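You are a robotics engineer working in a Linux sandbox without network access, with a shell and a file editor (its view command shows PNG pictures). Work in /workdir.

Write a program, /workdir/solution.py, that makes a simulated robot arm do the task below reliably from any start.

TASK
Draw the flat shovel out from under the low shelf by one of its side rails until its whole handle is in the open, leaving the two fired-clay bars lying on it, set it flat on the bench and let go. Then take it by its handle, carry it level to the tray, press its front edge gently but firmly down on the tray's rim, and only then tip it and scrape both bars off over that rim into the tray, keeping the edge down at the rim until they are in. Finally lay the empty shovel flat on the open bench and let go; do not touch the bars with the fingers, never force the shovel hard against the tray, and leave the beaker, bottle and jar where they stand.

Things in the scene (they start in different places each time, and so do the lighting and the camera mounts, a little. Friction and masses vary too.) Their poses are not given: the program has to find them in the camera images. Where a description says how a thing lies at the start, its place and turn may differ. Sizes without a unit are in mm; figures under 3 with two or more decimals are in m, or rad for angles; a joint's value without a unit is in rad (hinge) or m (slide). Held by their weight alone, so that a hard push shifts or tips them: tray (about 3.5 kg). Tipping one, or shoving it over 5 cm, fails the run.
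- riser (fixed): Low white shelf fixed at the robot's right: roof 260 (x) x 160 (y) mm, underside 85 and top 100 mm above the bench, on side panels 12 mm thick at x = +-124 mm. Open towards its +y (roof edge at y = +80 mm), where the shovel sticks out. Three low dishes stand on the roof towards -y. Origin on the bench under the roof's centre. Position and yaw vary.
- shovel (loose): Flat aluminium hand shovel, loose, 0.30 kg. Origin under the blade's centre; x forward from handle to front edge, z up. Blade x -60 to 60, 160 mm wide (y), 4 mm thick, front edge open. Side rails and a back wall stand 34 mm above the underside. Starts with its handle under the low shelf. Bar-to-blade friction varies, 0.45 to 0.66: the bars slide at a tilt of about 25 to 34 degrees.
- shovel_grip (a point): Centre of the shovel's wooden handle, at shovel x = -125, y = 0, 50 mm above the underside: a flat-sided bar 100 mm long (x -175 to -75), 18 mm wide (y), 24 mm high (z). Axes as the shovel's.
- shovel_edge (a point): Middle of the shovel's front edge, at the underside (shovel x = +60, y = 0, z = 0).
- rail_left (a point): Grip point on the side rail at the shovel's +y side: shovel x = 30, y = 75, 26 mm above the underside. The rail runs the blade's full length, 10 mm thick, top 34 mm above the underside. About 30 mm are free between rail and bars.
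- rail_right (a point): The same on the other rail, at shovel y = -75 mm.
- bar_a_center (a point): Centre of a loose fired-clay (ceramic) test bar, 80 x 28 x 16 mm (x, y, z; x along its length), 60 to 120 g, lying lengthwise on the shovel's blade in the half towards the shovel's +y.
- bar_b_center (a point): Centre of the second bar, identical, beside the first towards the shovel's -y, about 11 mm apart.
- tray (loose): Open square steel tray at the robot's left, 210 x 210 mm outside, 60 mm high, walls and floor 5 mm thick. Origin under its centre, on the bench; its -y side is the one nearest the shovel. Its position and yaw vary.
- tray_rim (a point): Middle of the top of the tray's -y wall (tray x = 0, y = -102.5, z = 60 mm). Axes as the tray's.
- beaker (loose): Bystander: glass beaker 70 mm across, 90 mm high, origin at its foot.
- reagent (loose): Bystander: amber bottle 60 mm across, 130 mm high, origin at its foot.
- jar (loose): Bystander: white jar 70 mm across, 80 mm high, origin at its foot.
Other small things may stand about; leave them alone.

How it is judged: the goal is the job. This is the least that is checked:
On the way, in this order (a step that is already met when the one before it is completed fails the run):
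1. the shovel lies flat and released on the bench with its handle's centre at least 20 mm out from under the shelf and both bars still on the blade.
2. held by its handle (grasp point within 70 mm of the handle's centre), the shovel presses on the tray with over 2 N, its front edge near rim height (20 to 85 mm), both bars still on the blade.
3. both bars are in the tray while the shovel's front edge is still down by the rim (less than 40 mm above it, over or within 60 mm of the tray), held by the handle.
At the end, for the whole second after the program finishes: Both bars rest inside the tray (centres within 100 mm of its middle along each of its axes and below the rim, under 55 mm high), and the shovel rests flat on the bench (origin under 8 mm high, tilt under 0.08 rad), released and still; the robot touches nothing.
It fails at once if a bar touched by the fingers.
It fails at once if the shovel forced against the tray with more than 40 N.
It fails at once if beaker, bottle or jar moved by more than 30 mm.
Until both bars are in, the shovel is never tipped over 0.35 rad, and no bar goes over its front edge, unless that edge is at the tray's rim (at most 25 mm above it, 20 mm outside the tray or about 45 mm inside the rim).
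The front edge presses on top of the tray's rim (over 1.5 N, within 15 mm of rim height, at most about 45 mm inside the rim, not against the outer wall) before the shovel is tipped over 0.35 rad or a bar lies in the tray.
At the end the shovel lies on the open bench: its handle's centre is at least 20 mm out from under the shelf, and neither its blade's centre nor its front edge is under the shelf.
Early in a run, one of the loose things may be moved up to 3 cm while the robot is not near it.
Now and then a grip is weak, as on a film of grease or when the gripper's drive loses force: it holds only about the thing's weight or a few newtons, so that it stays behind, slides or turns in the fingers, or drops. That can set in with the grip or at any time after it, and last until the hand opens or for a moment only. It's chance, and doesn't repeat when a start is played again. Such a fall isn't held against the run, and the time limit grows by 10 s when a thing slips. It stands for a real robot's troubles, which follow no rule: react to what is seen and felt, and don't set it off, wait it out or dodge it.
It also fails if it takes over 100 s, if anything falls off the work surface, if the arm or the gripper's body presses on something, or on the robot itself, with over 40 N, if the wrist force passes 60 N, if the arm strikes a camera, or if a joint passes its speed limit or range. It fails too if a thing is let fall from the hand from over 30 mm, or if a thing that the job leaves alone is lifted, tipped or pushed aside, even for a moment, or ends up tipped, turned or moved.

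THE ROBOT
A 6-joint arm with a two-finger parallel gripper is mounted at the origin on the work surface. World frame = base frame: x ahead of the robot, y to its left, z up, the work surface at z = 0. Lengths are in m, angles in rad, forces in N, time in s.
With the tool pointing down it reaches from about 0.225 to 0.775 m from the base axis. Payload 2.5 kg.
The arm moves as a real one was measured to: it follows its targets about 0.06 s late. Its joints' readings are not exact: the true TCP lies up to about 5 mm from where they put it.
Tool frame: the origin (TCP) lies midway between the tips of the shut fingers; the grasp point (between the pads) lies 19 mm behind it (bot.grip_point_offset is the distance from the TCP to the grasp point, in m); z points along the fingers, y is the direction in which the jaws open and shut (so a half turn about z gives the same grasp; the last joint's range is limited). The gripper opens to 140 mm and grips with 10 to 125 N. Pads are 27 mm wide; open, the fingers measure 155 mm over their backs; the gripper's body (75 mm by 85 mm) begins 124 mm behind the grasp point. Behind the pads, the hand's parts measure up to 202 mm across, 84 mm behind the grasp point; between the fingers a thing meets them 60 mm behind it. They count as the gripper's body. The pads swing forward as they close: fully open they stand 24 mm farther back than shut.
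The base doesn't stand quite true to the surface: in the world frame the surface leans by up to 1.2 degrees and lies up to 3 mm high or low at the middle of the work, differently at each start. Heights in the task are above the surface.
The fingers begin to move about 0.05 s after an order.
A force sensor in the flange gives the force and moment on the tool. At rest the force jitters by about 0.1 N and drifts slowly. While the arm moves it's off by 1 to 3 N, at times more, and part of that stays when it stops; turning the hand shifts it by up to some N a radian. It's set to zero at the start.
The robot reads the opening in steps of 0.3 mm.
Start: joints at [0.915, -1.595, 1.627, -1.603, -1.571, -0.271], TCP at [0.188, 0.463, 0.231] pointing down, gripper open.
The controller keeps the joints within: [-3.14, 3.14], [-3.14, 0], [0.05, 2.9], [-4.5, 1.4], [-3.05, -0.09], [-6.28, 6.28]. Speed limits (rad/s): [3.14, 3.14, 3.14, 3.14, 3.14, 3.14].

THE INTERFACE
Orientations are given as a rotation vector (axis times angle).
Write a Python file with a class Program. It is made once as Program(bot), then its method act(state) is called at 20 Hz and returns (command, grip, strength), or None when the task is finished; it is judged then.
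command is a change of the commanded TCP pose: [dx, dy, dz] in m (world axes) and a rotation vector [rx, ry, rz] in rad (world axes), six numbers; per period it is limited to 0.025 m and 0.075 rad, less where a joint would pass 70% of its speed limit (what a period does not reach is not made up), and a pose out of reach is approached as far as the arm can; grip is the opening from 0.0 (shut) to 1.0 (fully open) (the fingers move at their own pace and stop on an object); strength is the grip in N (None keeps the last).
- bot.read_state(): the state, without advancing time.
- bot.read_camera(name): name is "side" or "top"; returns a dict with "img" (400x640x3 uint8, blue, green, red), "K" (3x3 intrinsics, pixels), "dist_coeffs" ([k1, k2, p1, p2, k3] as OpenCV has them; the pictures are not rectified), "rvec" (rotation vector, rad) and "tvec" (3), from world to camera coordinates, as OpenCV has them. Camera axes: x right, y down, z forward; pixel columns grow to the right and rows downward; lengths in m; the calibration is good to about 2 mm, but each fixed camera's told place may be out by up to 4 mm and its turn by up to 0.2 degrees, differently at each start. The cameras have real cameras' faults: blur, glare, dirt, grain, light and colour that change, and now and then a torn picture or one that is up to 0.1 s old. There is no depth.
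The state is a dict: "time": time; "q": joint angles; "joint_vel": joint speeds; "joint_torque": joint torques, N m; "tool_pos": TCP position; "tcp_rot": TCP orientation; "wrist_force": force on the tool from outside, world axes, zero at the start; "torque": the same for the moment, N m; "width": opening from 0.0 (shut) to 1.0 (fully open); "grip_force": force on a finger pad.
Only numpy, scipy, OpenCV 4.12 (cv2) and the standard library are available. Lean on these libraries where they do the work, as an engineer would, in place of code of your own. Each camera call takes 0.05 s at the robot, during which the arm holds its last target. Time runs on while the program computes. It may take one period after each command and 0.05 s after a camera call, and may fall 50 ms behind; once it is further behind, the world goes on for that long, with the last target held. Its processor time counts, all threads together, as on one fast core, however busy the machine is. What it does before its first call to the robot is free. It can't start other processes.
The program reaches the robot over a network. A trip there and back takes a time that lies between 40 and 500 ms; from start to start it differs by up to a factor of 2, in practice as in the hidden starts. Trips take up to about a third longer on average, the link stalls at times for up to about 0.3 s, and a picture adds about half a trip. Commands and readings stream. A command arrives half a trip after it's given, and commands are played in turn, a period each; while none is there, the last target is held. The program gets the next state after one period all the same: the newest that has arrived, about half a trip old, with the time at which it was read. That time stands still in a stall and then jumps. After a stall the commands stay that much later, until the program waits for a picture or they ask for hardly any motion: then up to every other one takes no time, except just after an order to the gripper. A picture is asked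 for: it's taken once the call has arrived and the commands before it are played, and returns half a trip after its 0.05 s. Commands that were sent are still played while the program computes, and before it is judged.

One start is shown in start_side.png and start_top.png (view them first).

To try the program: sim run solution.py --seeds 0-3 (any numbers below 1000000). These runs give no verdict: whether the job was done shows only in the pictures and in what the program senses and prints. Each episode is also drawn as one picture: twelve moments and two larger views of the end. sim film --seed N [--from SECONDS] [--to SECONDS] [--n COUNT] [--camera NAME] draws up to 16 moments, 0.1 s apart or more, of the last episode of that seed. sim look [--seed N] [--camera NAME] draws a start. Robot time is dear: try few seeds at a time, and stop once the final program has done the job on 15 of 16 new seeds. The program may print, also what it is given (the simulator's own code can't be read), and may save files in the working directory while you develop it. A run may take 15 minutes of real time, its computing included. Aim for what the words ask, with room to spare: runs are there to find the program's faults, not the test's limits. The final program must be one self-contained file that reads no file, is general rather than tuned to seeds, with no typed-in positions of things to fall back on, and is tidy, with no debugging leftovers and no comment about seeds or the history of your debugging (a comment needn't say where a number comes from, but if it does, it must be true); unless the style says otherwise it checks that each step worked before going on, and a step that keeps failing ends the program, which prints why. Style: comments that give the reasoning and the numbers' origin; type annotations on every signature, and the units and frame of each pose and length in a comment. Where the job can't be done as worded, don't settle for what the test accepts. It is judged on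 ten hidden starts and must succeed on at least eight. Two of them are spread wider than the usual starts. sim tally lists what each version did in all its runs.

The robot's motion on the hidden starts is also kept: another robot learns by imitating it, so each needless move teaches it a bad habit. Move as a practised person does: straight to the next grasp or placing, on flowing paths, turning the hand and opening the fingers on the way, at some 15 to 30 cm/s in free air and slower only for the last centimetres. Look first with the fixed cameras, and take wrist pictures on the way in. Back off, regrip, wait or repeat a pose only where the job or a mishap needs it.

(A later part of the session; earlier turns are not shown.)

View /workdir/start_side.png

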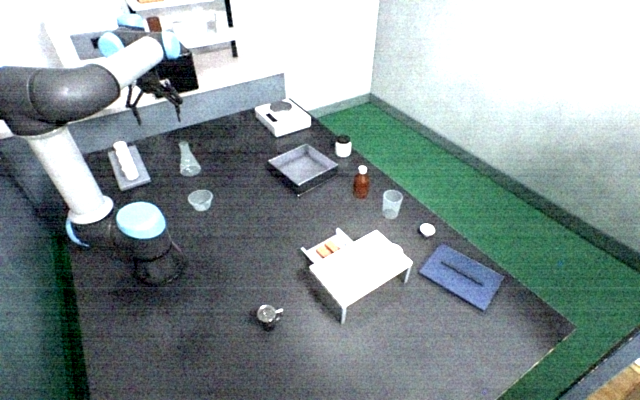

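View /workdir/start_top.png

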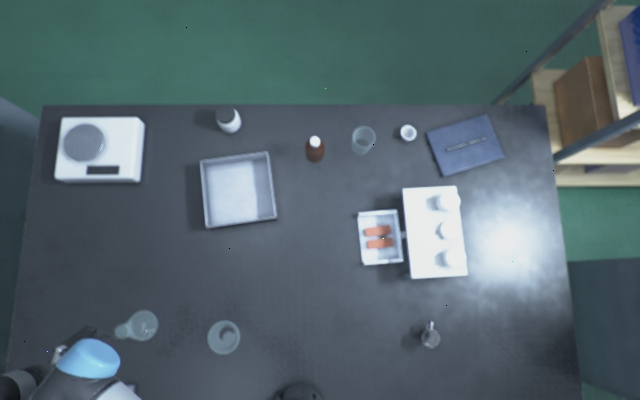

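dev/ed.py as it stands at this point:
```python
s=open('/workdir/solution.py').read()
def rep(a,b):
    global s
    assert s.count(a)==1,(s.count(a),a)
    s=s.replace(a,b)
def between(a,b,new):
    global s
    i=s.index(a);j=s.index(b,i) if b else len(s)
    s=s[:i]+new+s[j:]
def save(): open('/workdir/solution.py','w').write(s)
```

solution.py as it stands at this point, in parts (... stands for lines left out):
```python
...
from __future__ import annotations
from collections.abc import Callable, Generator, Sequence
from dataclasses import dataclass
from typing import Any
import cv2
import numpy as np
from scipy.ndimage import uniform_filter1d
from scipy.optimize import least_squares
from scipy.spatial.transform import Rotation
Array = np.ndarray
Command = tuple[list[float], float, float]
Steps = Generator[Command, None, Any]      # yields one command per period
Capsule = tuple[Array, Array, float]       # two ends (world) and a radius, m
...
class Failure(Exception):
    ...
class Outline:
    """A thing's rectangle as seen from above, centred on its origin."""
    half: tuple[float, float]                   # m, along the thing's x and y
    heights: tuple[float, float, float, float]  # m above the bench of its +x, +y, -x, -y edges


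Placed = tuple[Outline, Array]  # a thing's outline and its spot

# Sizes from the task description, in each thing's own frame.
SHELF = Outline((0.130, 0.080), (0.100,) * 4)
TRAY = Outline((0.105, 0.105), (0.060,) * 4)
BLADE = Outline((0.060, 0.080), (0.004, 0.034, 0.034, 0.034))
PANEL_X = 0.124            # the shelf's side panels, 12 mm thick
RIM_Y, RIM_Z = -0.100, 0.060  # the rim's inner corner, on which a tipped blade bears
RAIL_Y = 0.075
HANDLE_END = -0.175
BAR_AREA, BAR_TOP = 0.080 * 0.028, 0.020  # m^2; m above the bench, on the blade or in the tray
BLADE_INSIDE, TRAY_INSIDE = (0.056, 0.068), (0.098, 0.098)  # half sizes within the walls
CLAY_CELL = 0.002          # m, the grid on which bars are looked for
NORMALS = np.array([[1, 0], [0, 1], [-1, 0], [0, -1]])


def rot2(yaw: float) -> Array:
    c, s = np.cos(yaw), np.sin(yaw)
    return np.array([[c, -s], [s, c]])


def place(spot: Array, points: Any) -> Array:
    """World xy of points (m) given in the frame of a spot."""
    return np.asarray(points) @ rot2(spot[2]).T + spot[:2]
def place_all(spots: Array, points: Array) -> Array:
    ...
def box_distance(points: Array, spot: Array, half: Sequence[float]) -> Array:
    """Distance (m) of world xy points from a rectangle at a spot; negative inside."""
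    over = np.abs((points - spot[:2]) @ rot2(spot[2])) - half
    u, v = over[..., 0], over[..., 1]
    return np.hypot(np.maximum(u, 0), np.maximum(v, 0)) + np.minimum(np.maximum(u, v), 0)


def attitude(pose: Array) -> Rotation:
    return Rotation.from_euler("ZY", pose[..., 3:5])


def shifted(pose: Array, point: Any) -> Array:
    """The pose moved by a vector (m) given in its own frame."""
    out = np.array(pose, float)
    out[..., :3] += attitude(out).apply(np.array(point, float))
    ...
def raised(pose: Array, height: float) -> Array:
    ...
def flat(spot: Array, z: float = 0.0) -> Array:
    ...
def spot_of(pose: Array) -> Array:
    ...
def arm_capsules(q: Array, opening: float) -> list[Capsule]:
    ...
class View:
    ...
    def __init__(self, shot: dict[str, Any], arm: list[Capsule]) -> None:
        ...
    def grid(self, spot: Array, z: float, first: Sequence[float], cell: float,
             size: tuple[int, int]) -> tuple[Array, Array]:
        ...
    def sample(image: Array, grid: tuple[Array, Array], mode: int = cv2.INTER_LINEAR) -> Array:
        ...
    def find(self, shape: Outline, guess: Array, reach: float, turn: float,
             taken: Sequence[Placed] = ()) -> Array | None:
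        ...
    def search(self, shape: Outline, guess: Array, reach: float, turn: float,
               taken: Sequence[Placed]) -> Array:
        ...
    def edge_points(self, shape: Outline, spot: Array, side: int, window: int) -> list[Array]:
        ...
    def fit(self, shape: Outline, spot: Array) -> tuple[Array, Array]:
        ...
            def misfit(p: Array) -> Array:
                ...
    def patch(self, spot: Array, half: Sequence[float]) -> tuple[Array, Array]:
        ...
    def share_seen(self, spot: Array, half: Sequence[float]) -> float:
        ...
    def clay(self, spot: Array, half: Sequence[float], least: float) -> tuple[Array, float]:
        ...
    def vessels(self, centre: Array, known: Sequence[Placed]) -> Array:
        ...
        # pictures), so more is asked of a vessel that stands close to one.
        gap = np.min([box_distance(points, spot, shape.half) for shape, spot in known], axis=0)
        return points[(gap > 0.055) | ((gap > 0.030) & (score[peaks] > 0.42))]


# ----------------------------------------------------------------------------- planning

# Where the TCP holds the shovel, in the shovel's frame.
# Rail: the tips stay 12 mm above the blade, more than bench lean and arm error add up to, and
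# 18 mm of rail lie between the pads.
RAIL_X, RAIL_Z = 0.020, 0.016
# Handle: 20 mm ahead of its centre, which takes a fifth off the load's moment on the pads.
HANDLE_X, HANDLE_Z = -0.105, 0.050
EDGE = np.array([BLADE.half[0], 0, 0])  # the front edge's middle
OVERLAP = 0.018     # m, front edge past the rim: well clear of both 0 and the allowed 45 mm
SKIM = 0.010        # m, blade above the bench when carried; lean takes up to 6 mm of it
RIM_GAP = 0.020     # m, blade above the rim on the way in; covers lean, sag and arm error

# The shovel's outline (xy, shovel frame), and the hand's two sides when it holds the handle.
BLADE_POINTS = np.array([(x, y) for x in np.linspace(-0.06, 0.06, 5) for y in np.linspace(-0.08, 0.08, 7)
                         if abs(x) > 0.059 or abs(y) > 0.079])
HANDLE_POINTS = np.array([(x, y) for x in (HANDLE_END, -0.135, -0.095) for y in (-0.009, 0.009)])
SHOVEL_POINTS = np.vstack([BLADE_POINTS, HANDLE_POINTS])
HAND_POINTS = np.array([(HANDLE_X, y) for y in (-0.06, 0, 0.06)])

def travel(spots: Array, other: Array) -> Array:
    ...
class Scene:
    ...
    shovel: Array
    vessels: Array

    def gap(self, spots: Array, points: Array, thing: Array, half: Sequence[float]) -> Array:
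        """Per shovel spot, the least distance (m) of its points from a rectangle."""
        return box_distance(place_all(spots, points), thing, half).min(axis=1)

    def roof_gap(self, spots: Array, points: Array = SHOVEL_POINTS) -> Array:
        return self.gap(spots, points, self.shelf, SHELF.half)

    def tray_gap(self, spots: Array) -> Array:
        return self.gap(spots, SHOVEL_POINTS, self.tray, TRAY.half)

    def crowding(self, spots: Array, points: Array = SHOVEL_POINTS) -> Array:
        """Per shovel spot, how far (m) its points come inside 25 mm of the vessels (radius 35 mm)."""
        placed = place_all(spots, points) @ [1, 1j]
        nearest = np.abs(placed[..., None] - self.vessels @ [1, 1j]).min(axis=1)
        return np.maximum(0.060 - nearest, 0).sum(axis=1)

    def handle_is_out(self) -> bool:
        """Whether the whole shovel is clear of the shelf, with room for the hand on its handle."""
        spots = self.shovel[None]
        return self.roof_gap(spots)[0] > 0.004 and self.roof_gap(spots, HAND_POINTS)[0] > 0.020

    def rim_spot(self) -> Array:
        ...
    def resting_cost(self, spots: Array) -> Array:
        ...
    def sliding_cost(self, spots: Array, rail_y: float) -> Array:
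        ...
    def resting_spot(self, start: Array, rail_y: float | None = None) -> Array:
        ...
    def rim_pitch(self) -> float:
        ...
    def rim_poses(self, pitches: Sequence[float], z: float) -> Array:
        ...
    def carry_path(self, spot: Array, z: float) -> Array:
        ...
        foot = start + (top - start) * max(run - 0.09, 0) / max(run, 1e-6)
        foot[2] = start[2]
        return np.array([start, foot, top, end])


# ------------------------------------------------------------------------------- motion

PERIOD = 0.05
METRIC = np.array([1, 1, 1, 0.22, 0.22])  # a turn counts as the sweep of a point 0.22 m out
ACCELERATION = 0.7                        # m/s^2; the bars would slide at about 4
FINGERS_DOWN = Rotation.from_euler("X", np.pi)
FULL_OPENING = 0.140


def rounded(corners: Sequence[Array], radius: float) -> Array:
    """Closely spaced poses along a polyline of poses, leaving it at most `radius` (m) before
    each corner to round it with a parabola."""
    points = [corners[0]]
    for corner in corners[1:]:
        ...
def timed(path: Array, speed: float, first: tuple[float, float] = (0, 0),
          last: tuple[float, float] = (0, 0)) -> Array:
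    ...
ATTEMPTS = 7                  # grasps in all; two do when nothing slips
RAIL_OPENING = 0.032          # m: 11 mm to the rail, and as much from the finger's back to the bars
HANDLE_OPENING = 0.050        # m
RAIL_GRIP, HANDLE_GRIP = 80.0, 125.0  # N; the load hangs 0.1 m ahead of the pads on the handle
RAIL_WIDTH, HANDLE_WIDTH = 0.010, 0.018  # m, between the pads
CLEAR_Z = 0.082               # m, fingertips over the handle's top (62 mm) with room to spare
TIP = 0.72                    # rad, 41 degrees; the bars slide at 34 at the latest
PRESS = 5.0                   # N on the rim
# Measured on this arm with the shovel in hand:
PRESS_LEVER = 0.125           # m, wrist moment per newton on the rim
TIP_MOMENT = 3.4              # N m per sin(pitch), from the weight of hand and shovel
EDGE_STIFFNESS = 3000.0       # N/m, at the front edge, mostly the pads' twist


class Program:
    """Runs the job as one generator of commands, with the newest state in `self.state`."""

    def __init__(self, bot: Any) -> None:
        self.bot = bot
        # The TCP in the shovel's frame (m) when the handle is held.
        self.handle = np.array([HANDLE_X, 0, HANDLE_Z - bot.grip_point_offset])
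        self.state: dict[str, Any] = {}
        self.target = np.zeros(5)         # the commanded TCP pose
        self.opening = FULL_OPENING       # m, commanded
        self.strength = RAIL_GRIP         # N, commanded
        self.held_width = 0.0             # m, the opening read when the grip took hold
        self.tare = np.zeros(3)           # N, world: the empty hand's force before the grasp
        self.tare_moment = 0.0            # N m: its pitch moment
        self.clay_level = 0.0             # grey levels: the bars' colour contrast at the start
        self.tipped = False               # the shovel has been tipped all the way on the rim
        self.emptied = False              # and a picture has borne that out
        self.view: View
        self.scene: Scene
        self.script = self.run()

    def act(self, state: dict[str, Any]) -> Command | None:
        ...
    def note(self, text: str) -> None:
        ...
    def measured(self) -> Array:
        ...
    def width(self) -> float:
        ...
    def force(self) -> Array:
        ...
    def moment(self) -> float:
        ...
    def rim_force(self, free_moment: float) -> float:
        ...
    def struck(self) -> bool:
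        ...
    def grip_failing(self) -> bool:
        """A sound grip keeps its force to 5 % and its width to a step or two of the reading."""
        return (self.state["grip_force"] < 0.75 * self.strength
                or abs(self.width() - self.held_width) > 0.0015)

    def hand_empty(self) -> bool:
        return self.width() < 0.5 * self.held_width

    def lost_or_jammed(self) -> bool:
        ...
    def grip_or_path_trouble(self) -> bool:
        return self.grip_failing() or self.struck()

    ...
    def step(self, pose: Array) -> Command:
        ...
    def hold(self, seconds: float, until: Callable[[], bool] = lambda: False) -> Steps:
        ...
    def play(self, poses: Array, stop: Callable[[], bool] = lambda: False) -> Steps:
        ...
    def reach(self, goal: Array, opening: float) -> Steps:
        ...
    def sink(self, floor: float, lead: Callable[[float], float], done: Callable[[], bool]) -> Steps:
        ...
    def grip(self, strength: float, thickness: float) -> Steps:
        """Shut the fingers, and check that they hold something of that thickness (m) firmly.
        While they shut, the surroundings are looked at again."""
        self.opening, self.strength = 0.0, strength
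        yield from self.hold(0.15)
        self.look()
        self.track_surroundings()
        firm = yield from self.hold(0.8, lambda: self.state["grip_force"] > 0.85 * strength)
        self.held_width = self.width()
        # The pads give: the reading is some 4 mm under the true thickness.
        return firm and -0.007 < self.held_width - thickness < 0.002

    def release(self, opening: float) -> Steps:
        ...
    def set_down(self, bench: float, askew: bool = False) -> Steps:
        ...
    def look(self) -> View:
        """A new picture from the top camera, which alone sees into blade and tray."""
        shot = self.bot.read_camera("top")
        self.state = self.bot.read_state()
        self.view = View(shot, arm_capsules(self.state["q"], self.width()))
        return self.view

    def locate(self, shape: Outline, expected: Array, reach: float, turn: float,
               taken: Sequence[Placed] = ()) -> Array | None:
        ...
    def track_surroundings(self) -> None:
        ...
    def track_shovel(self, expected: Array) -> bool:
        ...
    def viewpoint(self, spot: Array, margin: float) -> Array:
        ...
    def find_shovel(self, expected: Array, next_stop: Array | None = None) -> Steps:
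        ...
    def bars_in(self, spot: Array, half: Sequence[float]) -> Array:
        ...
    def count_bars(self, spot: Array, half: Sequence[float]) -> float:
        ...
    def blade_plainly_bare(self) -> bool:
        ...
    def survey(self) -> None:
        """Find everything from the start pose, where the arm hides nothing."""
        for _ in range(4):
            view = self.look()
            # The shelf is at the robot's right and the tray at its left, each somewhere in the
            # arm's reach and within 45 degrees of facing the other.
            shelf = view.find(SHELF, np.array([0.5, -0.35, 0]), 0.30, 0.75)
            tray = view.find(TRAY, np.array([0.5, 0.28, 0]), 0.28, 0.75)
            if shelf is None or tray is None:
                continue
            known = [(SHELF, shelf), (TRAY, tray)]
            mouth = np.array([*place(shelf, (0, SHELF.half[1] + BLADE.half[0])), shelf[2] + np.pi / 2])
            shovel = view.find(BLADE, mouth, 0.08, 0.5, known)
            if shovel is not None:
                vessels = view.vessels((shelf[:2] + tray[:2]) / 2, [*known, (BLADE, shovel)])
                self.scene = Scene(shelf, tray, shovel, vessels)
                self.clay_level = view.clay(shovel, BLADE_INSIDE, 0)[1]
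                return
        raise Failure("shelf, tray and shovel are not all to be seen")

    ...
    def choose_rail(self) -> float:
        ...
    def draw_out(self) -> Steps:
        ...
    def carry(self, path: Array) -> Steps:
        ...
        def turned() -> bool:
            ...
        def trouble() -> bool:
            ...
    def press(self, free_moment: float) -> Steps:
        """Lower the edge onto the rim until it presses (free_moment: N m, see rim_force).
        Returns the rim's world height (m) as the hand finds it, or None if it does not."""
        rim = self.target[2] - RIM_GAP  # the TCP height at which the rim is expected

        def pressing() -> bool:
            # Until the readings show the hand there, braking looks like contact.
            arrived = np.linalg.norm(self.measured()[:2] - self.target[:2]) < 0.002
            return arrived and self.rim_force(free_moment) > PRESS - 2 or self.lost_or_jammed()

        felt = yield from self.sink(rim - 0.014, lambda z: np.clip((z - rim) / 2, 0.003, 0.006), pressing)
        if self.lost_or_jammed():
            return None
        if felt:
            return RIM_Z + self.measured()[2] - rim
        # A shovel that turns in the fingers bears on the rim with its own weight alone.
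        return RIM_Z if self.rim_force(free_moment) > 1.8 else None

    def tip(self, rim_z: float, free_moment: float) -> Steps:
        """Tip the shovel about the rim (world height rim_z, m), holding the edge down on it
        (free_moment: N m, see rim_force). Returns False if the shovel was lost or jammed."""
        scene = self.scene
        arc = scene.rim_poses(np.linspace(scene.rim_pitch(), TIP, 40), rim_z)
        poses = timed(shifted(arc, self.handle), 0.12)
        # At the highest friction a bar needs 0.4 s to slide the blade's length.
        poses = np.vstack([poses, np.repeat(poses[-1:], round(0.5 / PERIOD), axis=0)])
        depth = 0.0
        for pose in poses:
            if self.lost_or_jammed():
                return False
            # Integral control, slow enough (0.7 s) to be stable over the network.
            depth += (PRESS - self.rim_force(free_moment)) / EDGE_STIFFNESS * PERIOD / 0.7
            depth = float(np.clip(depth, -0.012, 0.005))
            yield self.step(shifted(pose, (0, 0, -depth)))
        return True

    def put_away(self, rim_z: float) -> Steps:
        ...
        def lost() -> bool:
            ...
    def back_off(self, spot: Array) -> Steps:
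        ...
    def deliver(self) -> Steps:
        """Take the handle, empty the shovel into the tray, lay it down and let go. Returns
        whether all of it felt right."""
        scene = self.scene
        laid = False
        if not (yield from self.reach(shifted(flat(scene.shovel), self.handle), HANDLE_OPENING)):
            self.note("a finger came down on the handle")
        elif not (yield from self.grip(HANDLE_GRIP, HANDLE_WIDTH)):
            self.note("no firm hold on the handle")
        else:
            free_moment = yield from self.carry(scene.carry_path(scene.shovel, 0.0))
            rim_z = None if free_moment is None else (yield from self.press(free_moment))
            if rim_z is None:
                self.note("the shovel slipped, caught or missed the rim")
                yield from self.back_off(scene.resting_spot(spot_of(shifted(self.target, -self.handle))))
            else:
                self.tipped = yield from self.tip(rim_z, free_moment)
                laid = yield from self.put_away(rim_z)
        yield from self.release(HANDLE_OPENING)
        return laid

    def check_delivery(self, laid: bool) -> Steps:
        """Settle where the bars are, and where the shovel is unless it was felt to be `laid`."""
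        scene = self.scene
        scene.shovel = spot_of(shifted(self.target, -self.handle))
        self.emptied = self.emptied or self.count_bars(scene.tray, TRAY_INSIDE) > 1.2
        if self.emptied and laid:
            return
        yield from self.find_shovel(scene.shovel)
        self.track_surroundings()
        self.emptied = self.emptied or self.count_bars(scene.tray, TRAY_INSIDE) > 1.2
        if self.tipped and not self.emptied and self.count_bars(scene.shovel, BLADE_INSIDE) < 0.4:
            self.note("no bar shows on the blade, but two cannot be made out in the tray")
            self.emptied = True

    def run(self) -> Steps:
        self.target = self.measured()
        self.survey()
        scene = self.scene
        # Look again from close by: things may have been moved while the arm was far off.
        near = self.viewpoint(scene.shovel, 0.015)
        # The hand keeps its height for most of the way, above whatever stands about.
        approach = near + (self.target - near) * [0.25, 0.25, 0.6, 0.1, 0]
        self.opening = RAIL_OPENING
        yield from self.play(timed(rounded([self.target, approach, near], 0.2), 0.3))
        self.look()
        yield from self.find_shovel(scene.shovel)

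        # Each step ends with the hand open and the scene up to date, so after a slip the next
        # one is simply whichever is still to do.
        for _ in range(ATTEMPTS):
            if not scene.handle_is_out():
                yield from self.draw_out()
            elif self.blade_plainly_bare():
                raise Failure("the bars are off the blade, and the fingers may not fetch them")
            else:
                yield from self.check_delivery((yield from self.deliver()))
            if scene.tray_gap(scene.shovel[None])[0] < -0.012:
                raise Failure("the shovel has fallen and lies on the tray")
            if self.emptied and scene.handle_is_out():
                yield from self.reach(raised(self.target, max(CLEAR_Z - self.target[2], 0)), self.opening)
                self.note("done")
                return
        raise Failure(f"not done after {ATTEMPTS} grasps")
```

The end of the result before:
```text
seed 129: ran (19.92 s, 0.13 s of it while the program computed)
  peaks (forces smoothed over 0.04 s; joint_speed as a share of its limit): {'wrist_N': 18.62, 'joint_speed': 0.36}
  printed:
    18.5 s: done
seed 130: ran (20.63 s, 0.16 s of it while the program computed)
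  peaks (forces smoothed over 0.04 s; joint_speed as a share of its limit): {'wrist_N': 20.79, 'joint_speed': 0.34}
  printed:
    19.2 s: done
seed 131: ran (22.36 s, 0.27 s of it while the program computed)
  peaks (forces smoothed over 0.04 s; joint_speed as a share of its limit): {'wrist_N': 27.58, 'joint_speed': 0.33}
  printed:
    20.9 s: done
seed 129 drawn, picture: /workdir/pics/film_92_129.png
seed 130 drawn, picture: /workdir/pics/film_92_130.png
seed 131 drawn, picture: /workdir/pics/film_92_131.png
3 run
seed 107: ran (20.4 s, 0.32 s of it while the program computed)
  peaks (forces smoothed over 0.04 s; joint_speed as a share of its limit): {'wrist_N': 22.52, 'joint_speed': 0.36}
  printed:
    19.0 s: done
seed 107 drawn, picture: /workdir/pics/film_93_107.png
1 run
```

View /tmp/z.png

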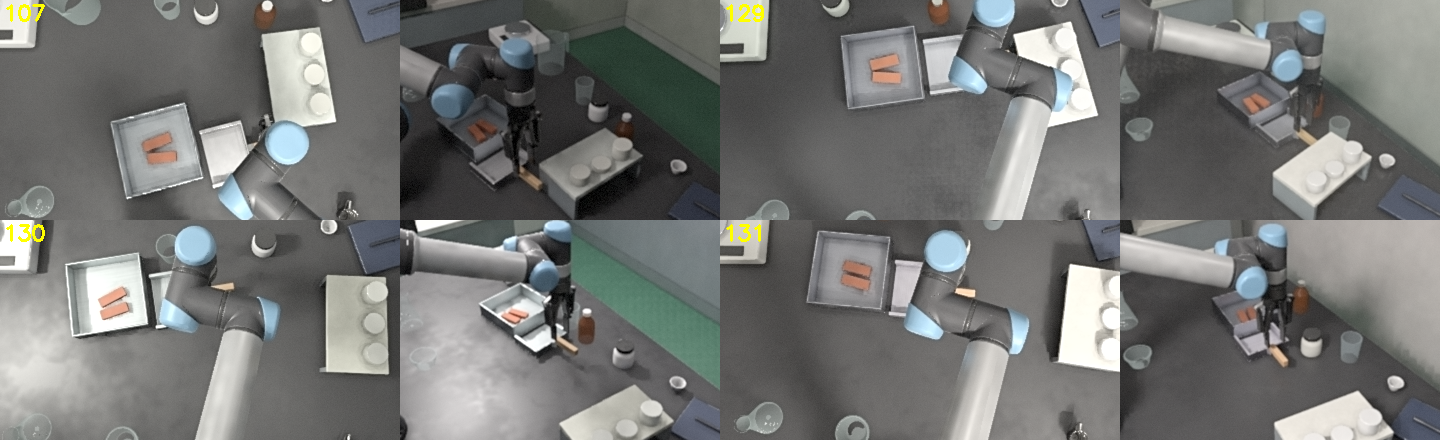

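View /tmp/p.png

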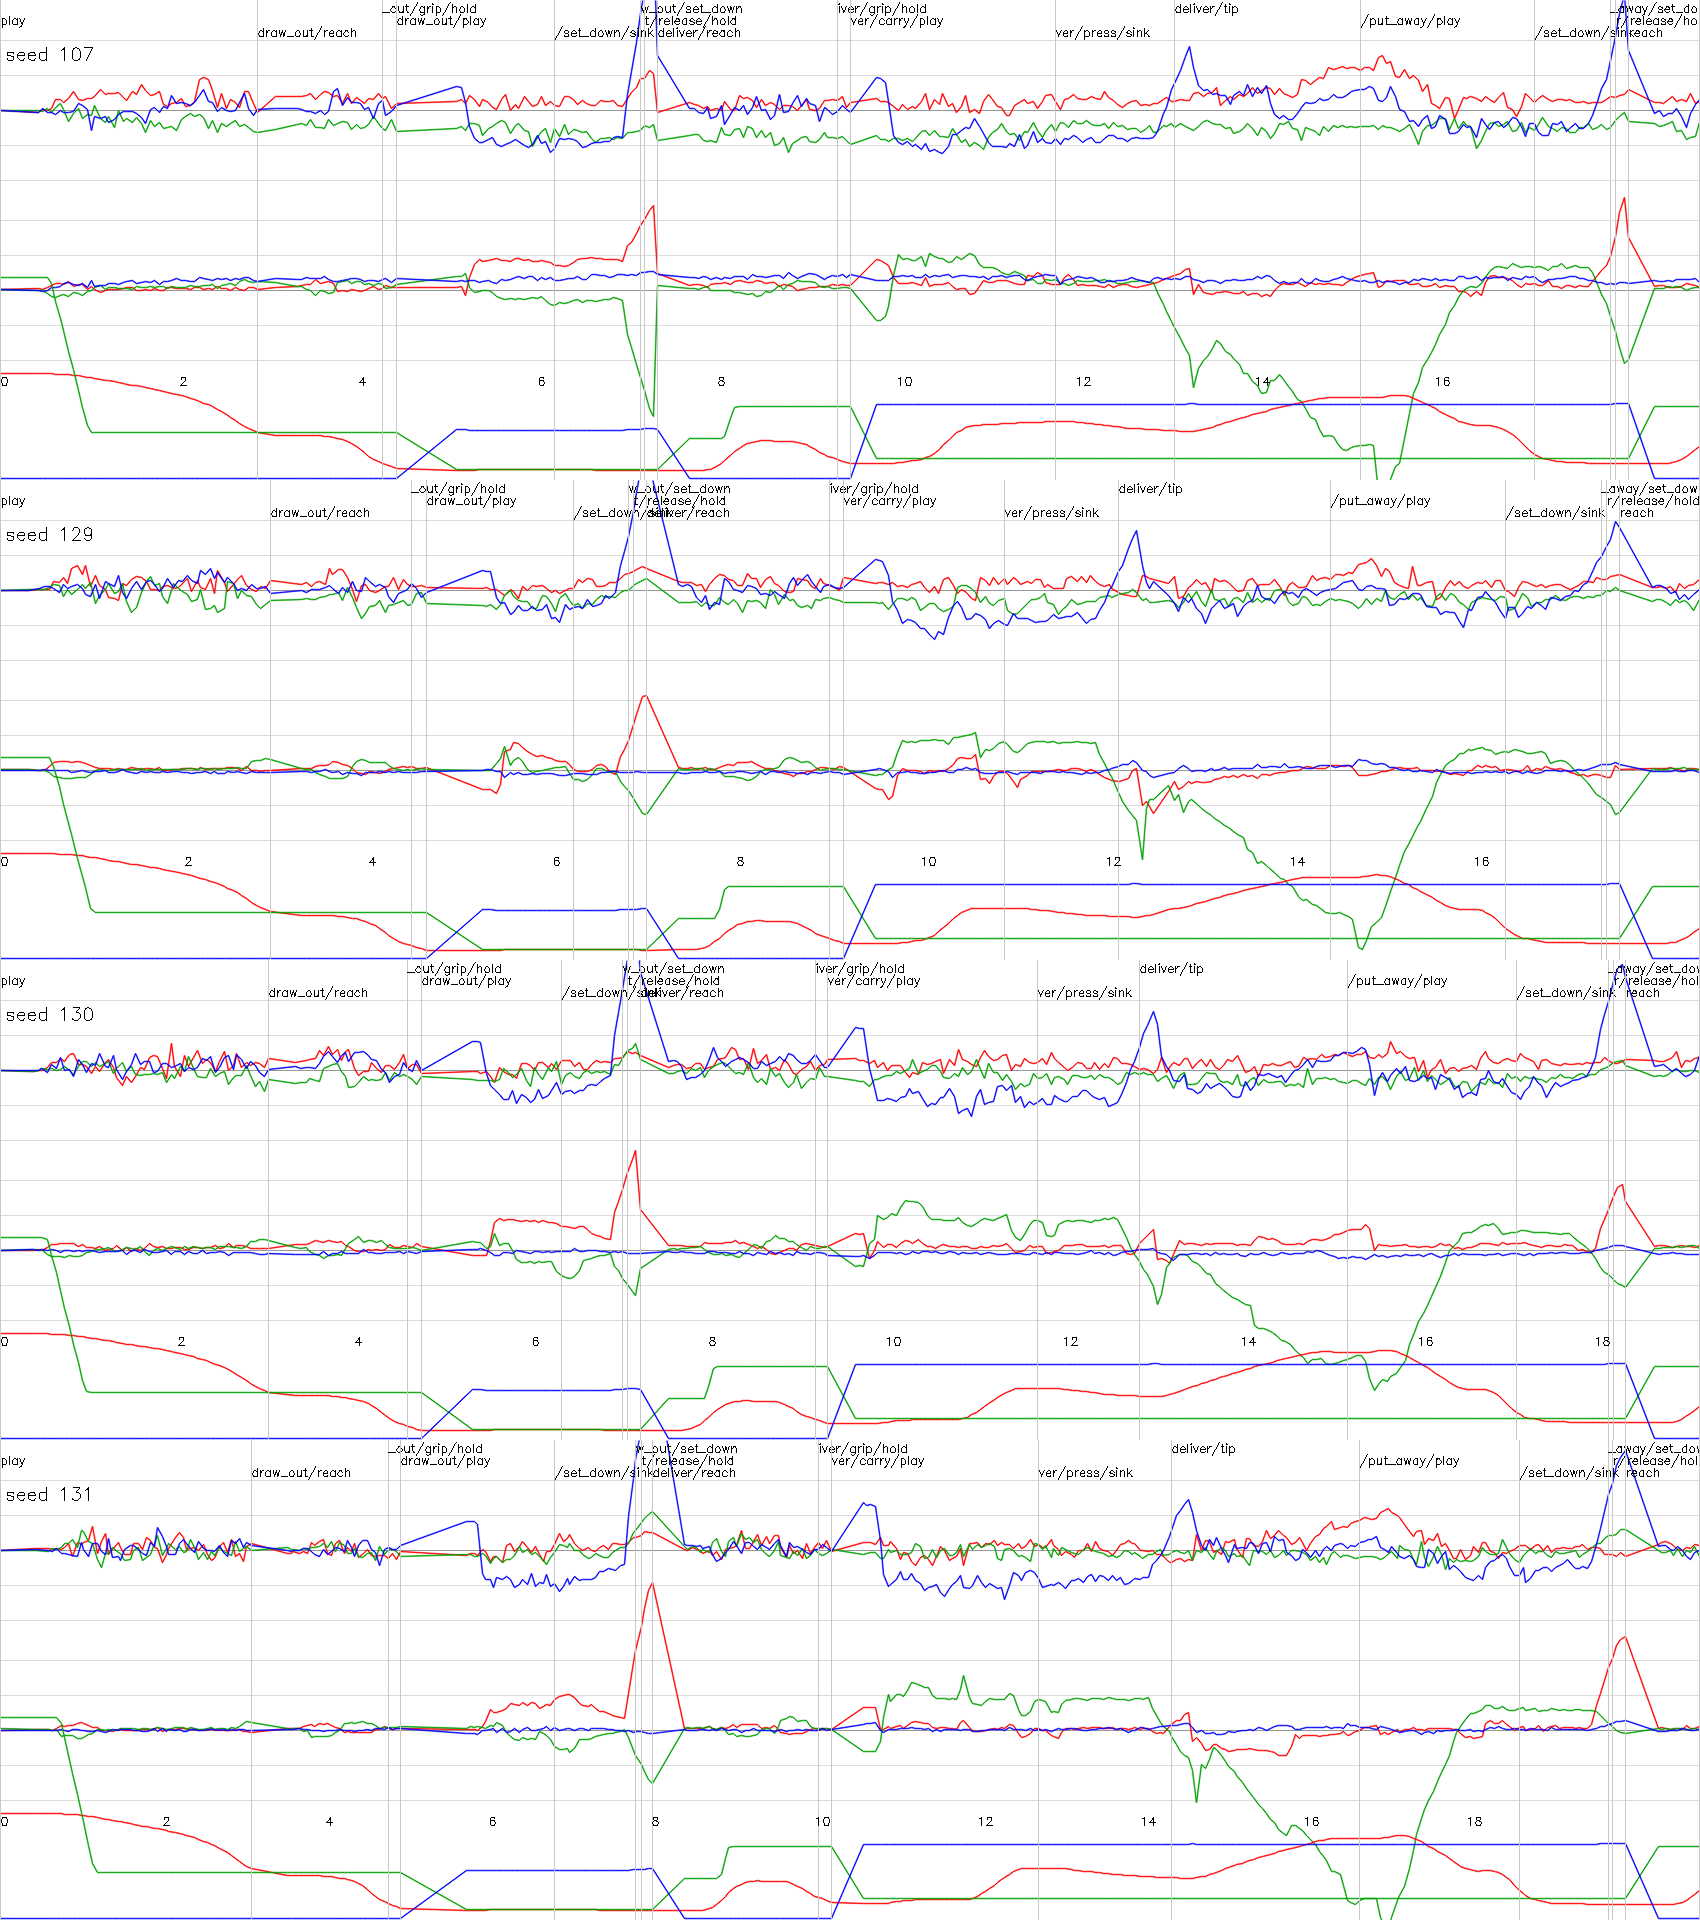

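```bash
cd /workdir/dev; python3 - <<'E'
from ed import *
import ed
between("    def roof_gap(self","    def crowding(self",'''    def roof_gap(self, spots: Array, points: Array = SHOVEL_POINTS) -> Array:
        """The same from the shelf's roof, as seen from above."""
        return self.gap(spots, points, self.shelf, SHELF.half)

    def tray_gap(self, spots: Array) -> Array:
        """The same from the tray, whose near corners could also poke between the blade's points."""
        corners = place(self.tray, np.array([[1, -1], [-1, -1]]) * TRAY.half) @ [1, 1j]
        local = (corners - (spots[:, :2] @ [1, 1j])[:, None]) * np.exp(-1j * spots[:, 2:])
        poke = box_distance(np.stack([local.real, local.imag], axis=-1), np.zeros(3), BLADE.half)
        return np.minimum(self.gap(spots, SHOVEL_POINTS, self.tray, TRAY.half), poke.min(axis=1))

''')
rep("firm = yield from self.hold(0.8,","firm = yield from self.hold(0.5,")
rep('''        self.tipped = False               # the shovel has been tipped all the way on the rim
        self.emptied = False              # and a picture has borne that out
''','''        self.tipped = False               # this grasp has tipped the shovel enough for bars to slide
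        self.emptied = False              # a picture has shown that they did
''')
rep('''(free_moment: N m, see rim_force). Returns False if the shovel was lost or jammed."""''','''(free_moment: N m, see rim_force). It breaks off if the shovel is lost or jams."""''')
rep('''            if self.lost_or_jammed():
                return False
            # Integral''','''            if self.lost_or_jammed():
                return
            self.tipped = pose[4] > 0.4  # just under the 25 degrees at which a bar may start
            # Integral''')
rep('''            yield self.step(shifted(pose, (0, 0, -depth)))
        return True
''','''            yield self.step(shifted(pose, (0, 0, -depth)))
''')
rep("self.tipped = yield from self.tip(rim_z, free_moment)","yield from self.tip(rim_z, free_moment)")
rep("        laid = False\n","        laid = self.tipped = False\n")
between("        self.emptied = self.emptied or self.count_bars","    def run(self",'''        self.emptied = self.tipped and self.count_bars(scene.tray, TRAY_INSIDE) > 1.2
        if self.emptied and laid:
            return
        yield from self.find_shovel(scene.shovel)
        self.track_surroundings()
        if self.tipped and not self.emptied and self.count_bars(scene.shovel, BLADE_INSIDE) < 0.4:
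            self.emptied = True
            if self.count_bars(scene.tray, TRAY_INSIDE) <= 1.2:
                self.note("no bar shows on the blade, but two cannot be made out in the tray")

''')
rep('''# Rail: the tips stay 12 mm above the blade, more than bench lean and arm error add up to, and
# 18 mm of rail lie between the pads.''','''# Rail: the tips stay 12 mm above the blade, which is room for bench lean and arm error, and
# 18 mm of rail lie between the pads.''')
rep("# Where the TCP holds the shovel, in the shovel's frame.","# Where the hand holds the shovel, in m in the shovel's frame.")
rep("# Handle: 20 mm ahead of its centre, which takes a fifth off the load's moment on the pads.","# Handle: the grasp point is 20 mm ahead of its centre, to ease the load's twist on the pads.")
rep("lean takes up to 6 mm of it","lean can take some 6 mm of it")
rep('''"""A new picture from the top camera, which alone sees into blade and tray."""''','''"""A new picture from the top camera; from the side, the shelf hides much of the shovel."""''')
rep('''# Measured on this arm with the shovel in hand:
PRESS_LEVER = 0.125           # m, wrist moment per newton on the rim
''','''PRESS_LEVER = 0.125           # m, moment per N on the rim: 0.147 by geometry, 0.10 measured level
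# Measured on this arm with the shovel in hand:
''')
rep("its width to a step or two of the reading","its width to 1 mm")
rep("within 45 degrees of facing the other","within some 40 degrees of facing the other")
rep('''def rot2(yaw: float) -> Array:
''','''def rot2(yaw: float) -> Array:
    """The 2 x 2 matrix of a turn (rad)."""
''')
rep('''def attitude(pose: Array) -> Rotation:
''','''def attitude(pose: Array) -> Rotation:
    """The orientation of a pose, or of several, in the world."""
''')
rep("# Sizes from the task description, in each thing's own frame.","# Sizes from the task description, in m in each thing's own frame.")
rep("FULL_OPENING = 0.140\n","FULL_OPENING = 0.140                      # m\n")
rep("PERIOD = 0.05\n","PERIOD = 0.05                             # s\n")
rep("# The shovel's outline (xy, shovel frame), and the hand's two sides when it holds the handle.","# The shovel's outline, and the breadth of the hand on its handle (xy, m, shovel frame).")
rep('''        return self.width() < 0.5 * self.held_width''','''        """The fingers have shut on nothing."""
        return self.width() < 0.5 * self.held_width''')
rep('''        return self.grip_failing() or self.struck()''','''        """The check while the shovel should hang free."""
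        return self.grip_failing() or self.struck()''')
rep('''    def run(self) -> Steps:
''','''    def run(self) -> Steps:
        """The whole job."""
''')
save()
E
cat > t4.py <<'E'
import sys; sys.path.insert(0,'/workdir')
from solution import *
import time,pickle
np.set_printoptions(precision=3,suppress=True,linewidth=200)
rng=np.random.default_rng(0);U=rng.uniform;n=0;bad=0;T=[];mx=0;worst=1
h=np.array([HANDLE_X,0,.031])
while n<300:
    sh=np.array([U(.40,.64),U(-.36,-.22),U(-.35,.35)]);tr=np.array([U(.35,.68),U(.09,.22),U(-.4,.4)])
    sv=np.array([*place(sh,(U(-.015,.015),U(.14,.155))),sh[2]+np.pi/2+U(-.07,.07)])
    sc=Scene(sh,tr,sv,np.array([[.78,y] for y in(-.15,0,.13)]))
    g=sc.tray_gap(sv[None])[0]
    if g<.03: continue
    n+=1;t=time.process_time()
    try:
        r=sc.resting_spot(sv,RAIL_Y);T.append(time.process_time()-t);r2=sc.resting_spot(sc.rim_spot())
        sc.shovel=r; assert sc.handle_is_out()
        for q in (r,r2):
            P=timed(rounded([flat(q),*sc.carry_path(q,0)],.025),.22)
            for p in P:
                tail=shifted(np.tile(p,(5,1)),[[x,0,.038] for x in np.linspace(-.175,-.075,5)])
                d=box_distance(tail[:,:2],sh,SHELF.half)-.009; c=np.maximum(d,tail[:,2]-.1).min()
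                e=shifted(np.tile(p,(len(BLADE_POINTS),1)),np.c_[BLADE_POINTS,0*BLADE_POINTS[:,0]]); c2=np.maximum(box_distance(e[:,:2],tr,TRAY.half),e[:,2]-.06).min()
                c3=np.maximum(box_distance(e[:,:2],sh,SHELF.half),e[:,2]-.1).min()
                if min(c,c2,c3)<.003: print('clear',round(g,3),np.round([c,c2,c3],3),sh,tr,q-sv);break
    except Failure as e: bad+=1;print('fail gap',round(g,3),sh,tr)
print(n,bad,np.percentile(T,[50,90,100]))
L,_=pickle.load(open('log/s130.pkl','rb'))
print(max(np.linalg.norm((lambda c:(c[-1][1]+c[-2][1])/2)(arm_capsules(l[0]['q'],0))-l[0]['tool_pos']) for l in L))
E
python3 t4.py
```

```text
clear 0.03 [0.074 0.024 0.002] [ 0.548 -0.229 -0.307] [0.53  0.119 0.162] [-0.225  0.045 -0.282]
clear 0.035 [ 0.07   0.023 -0.002] [ 0.599 -0.261 -0.168] [0.524 0.092 0.276] [-0.213  0.016 -0.211]
300 0 [0.02  0.081 0.295]
1.2661308515828908
```

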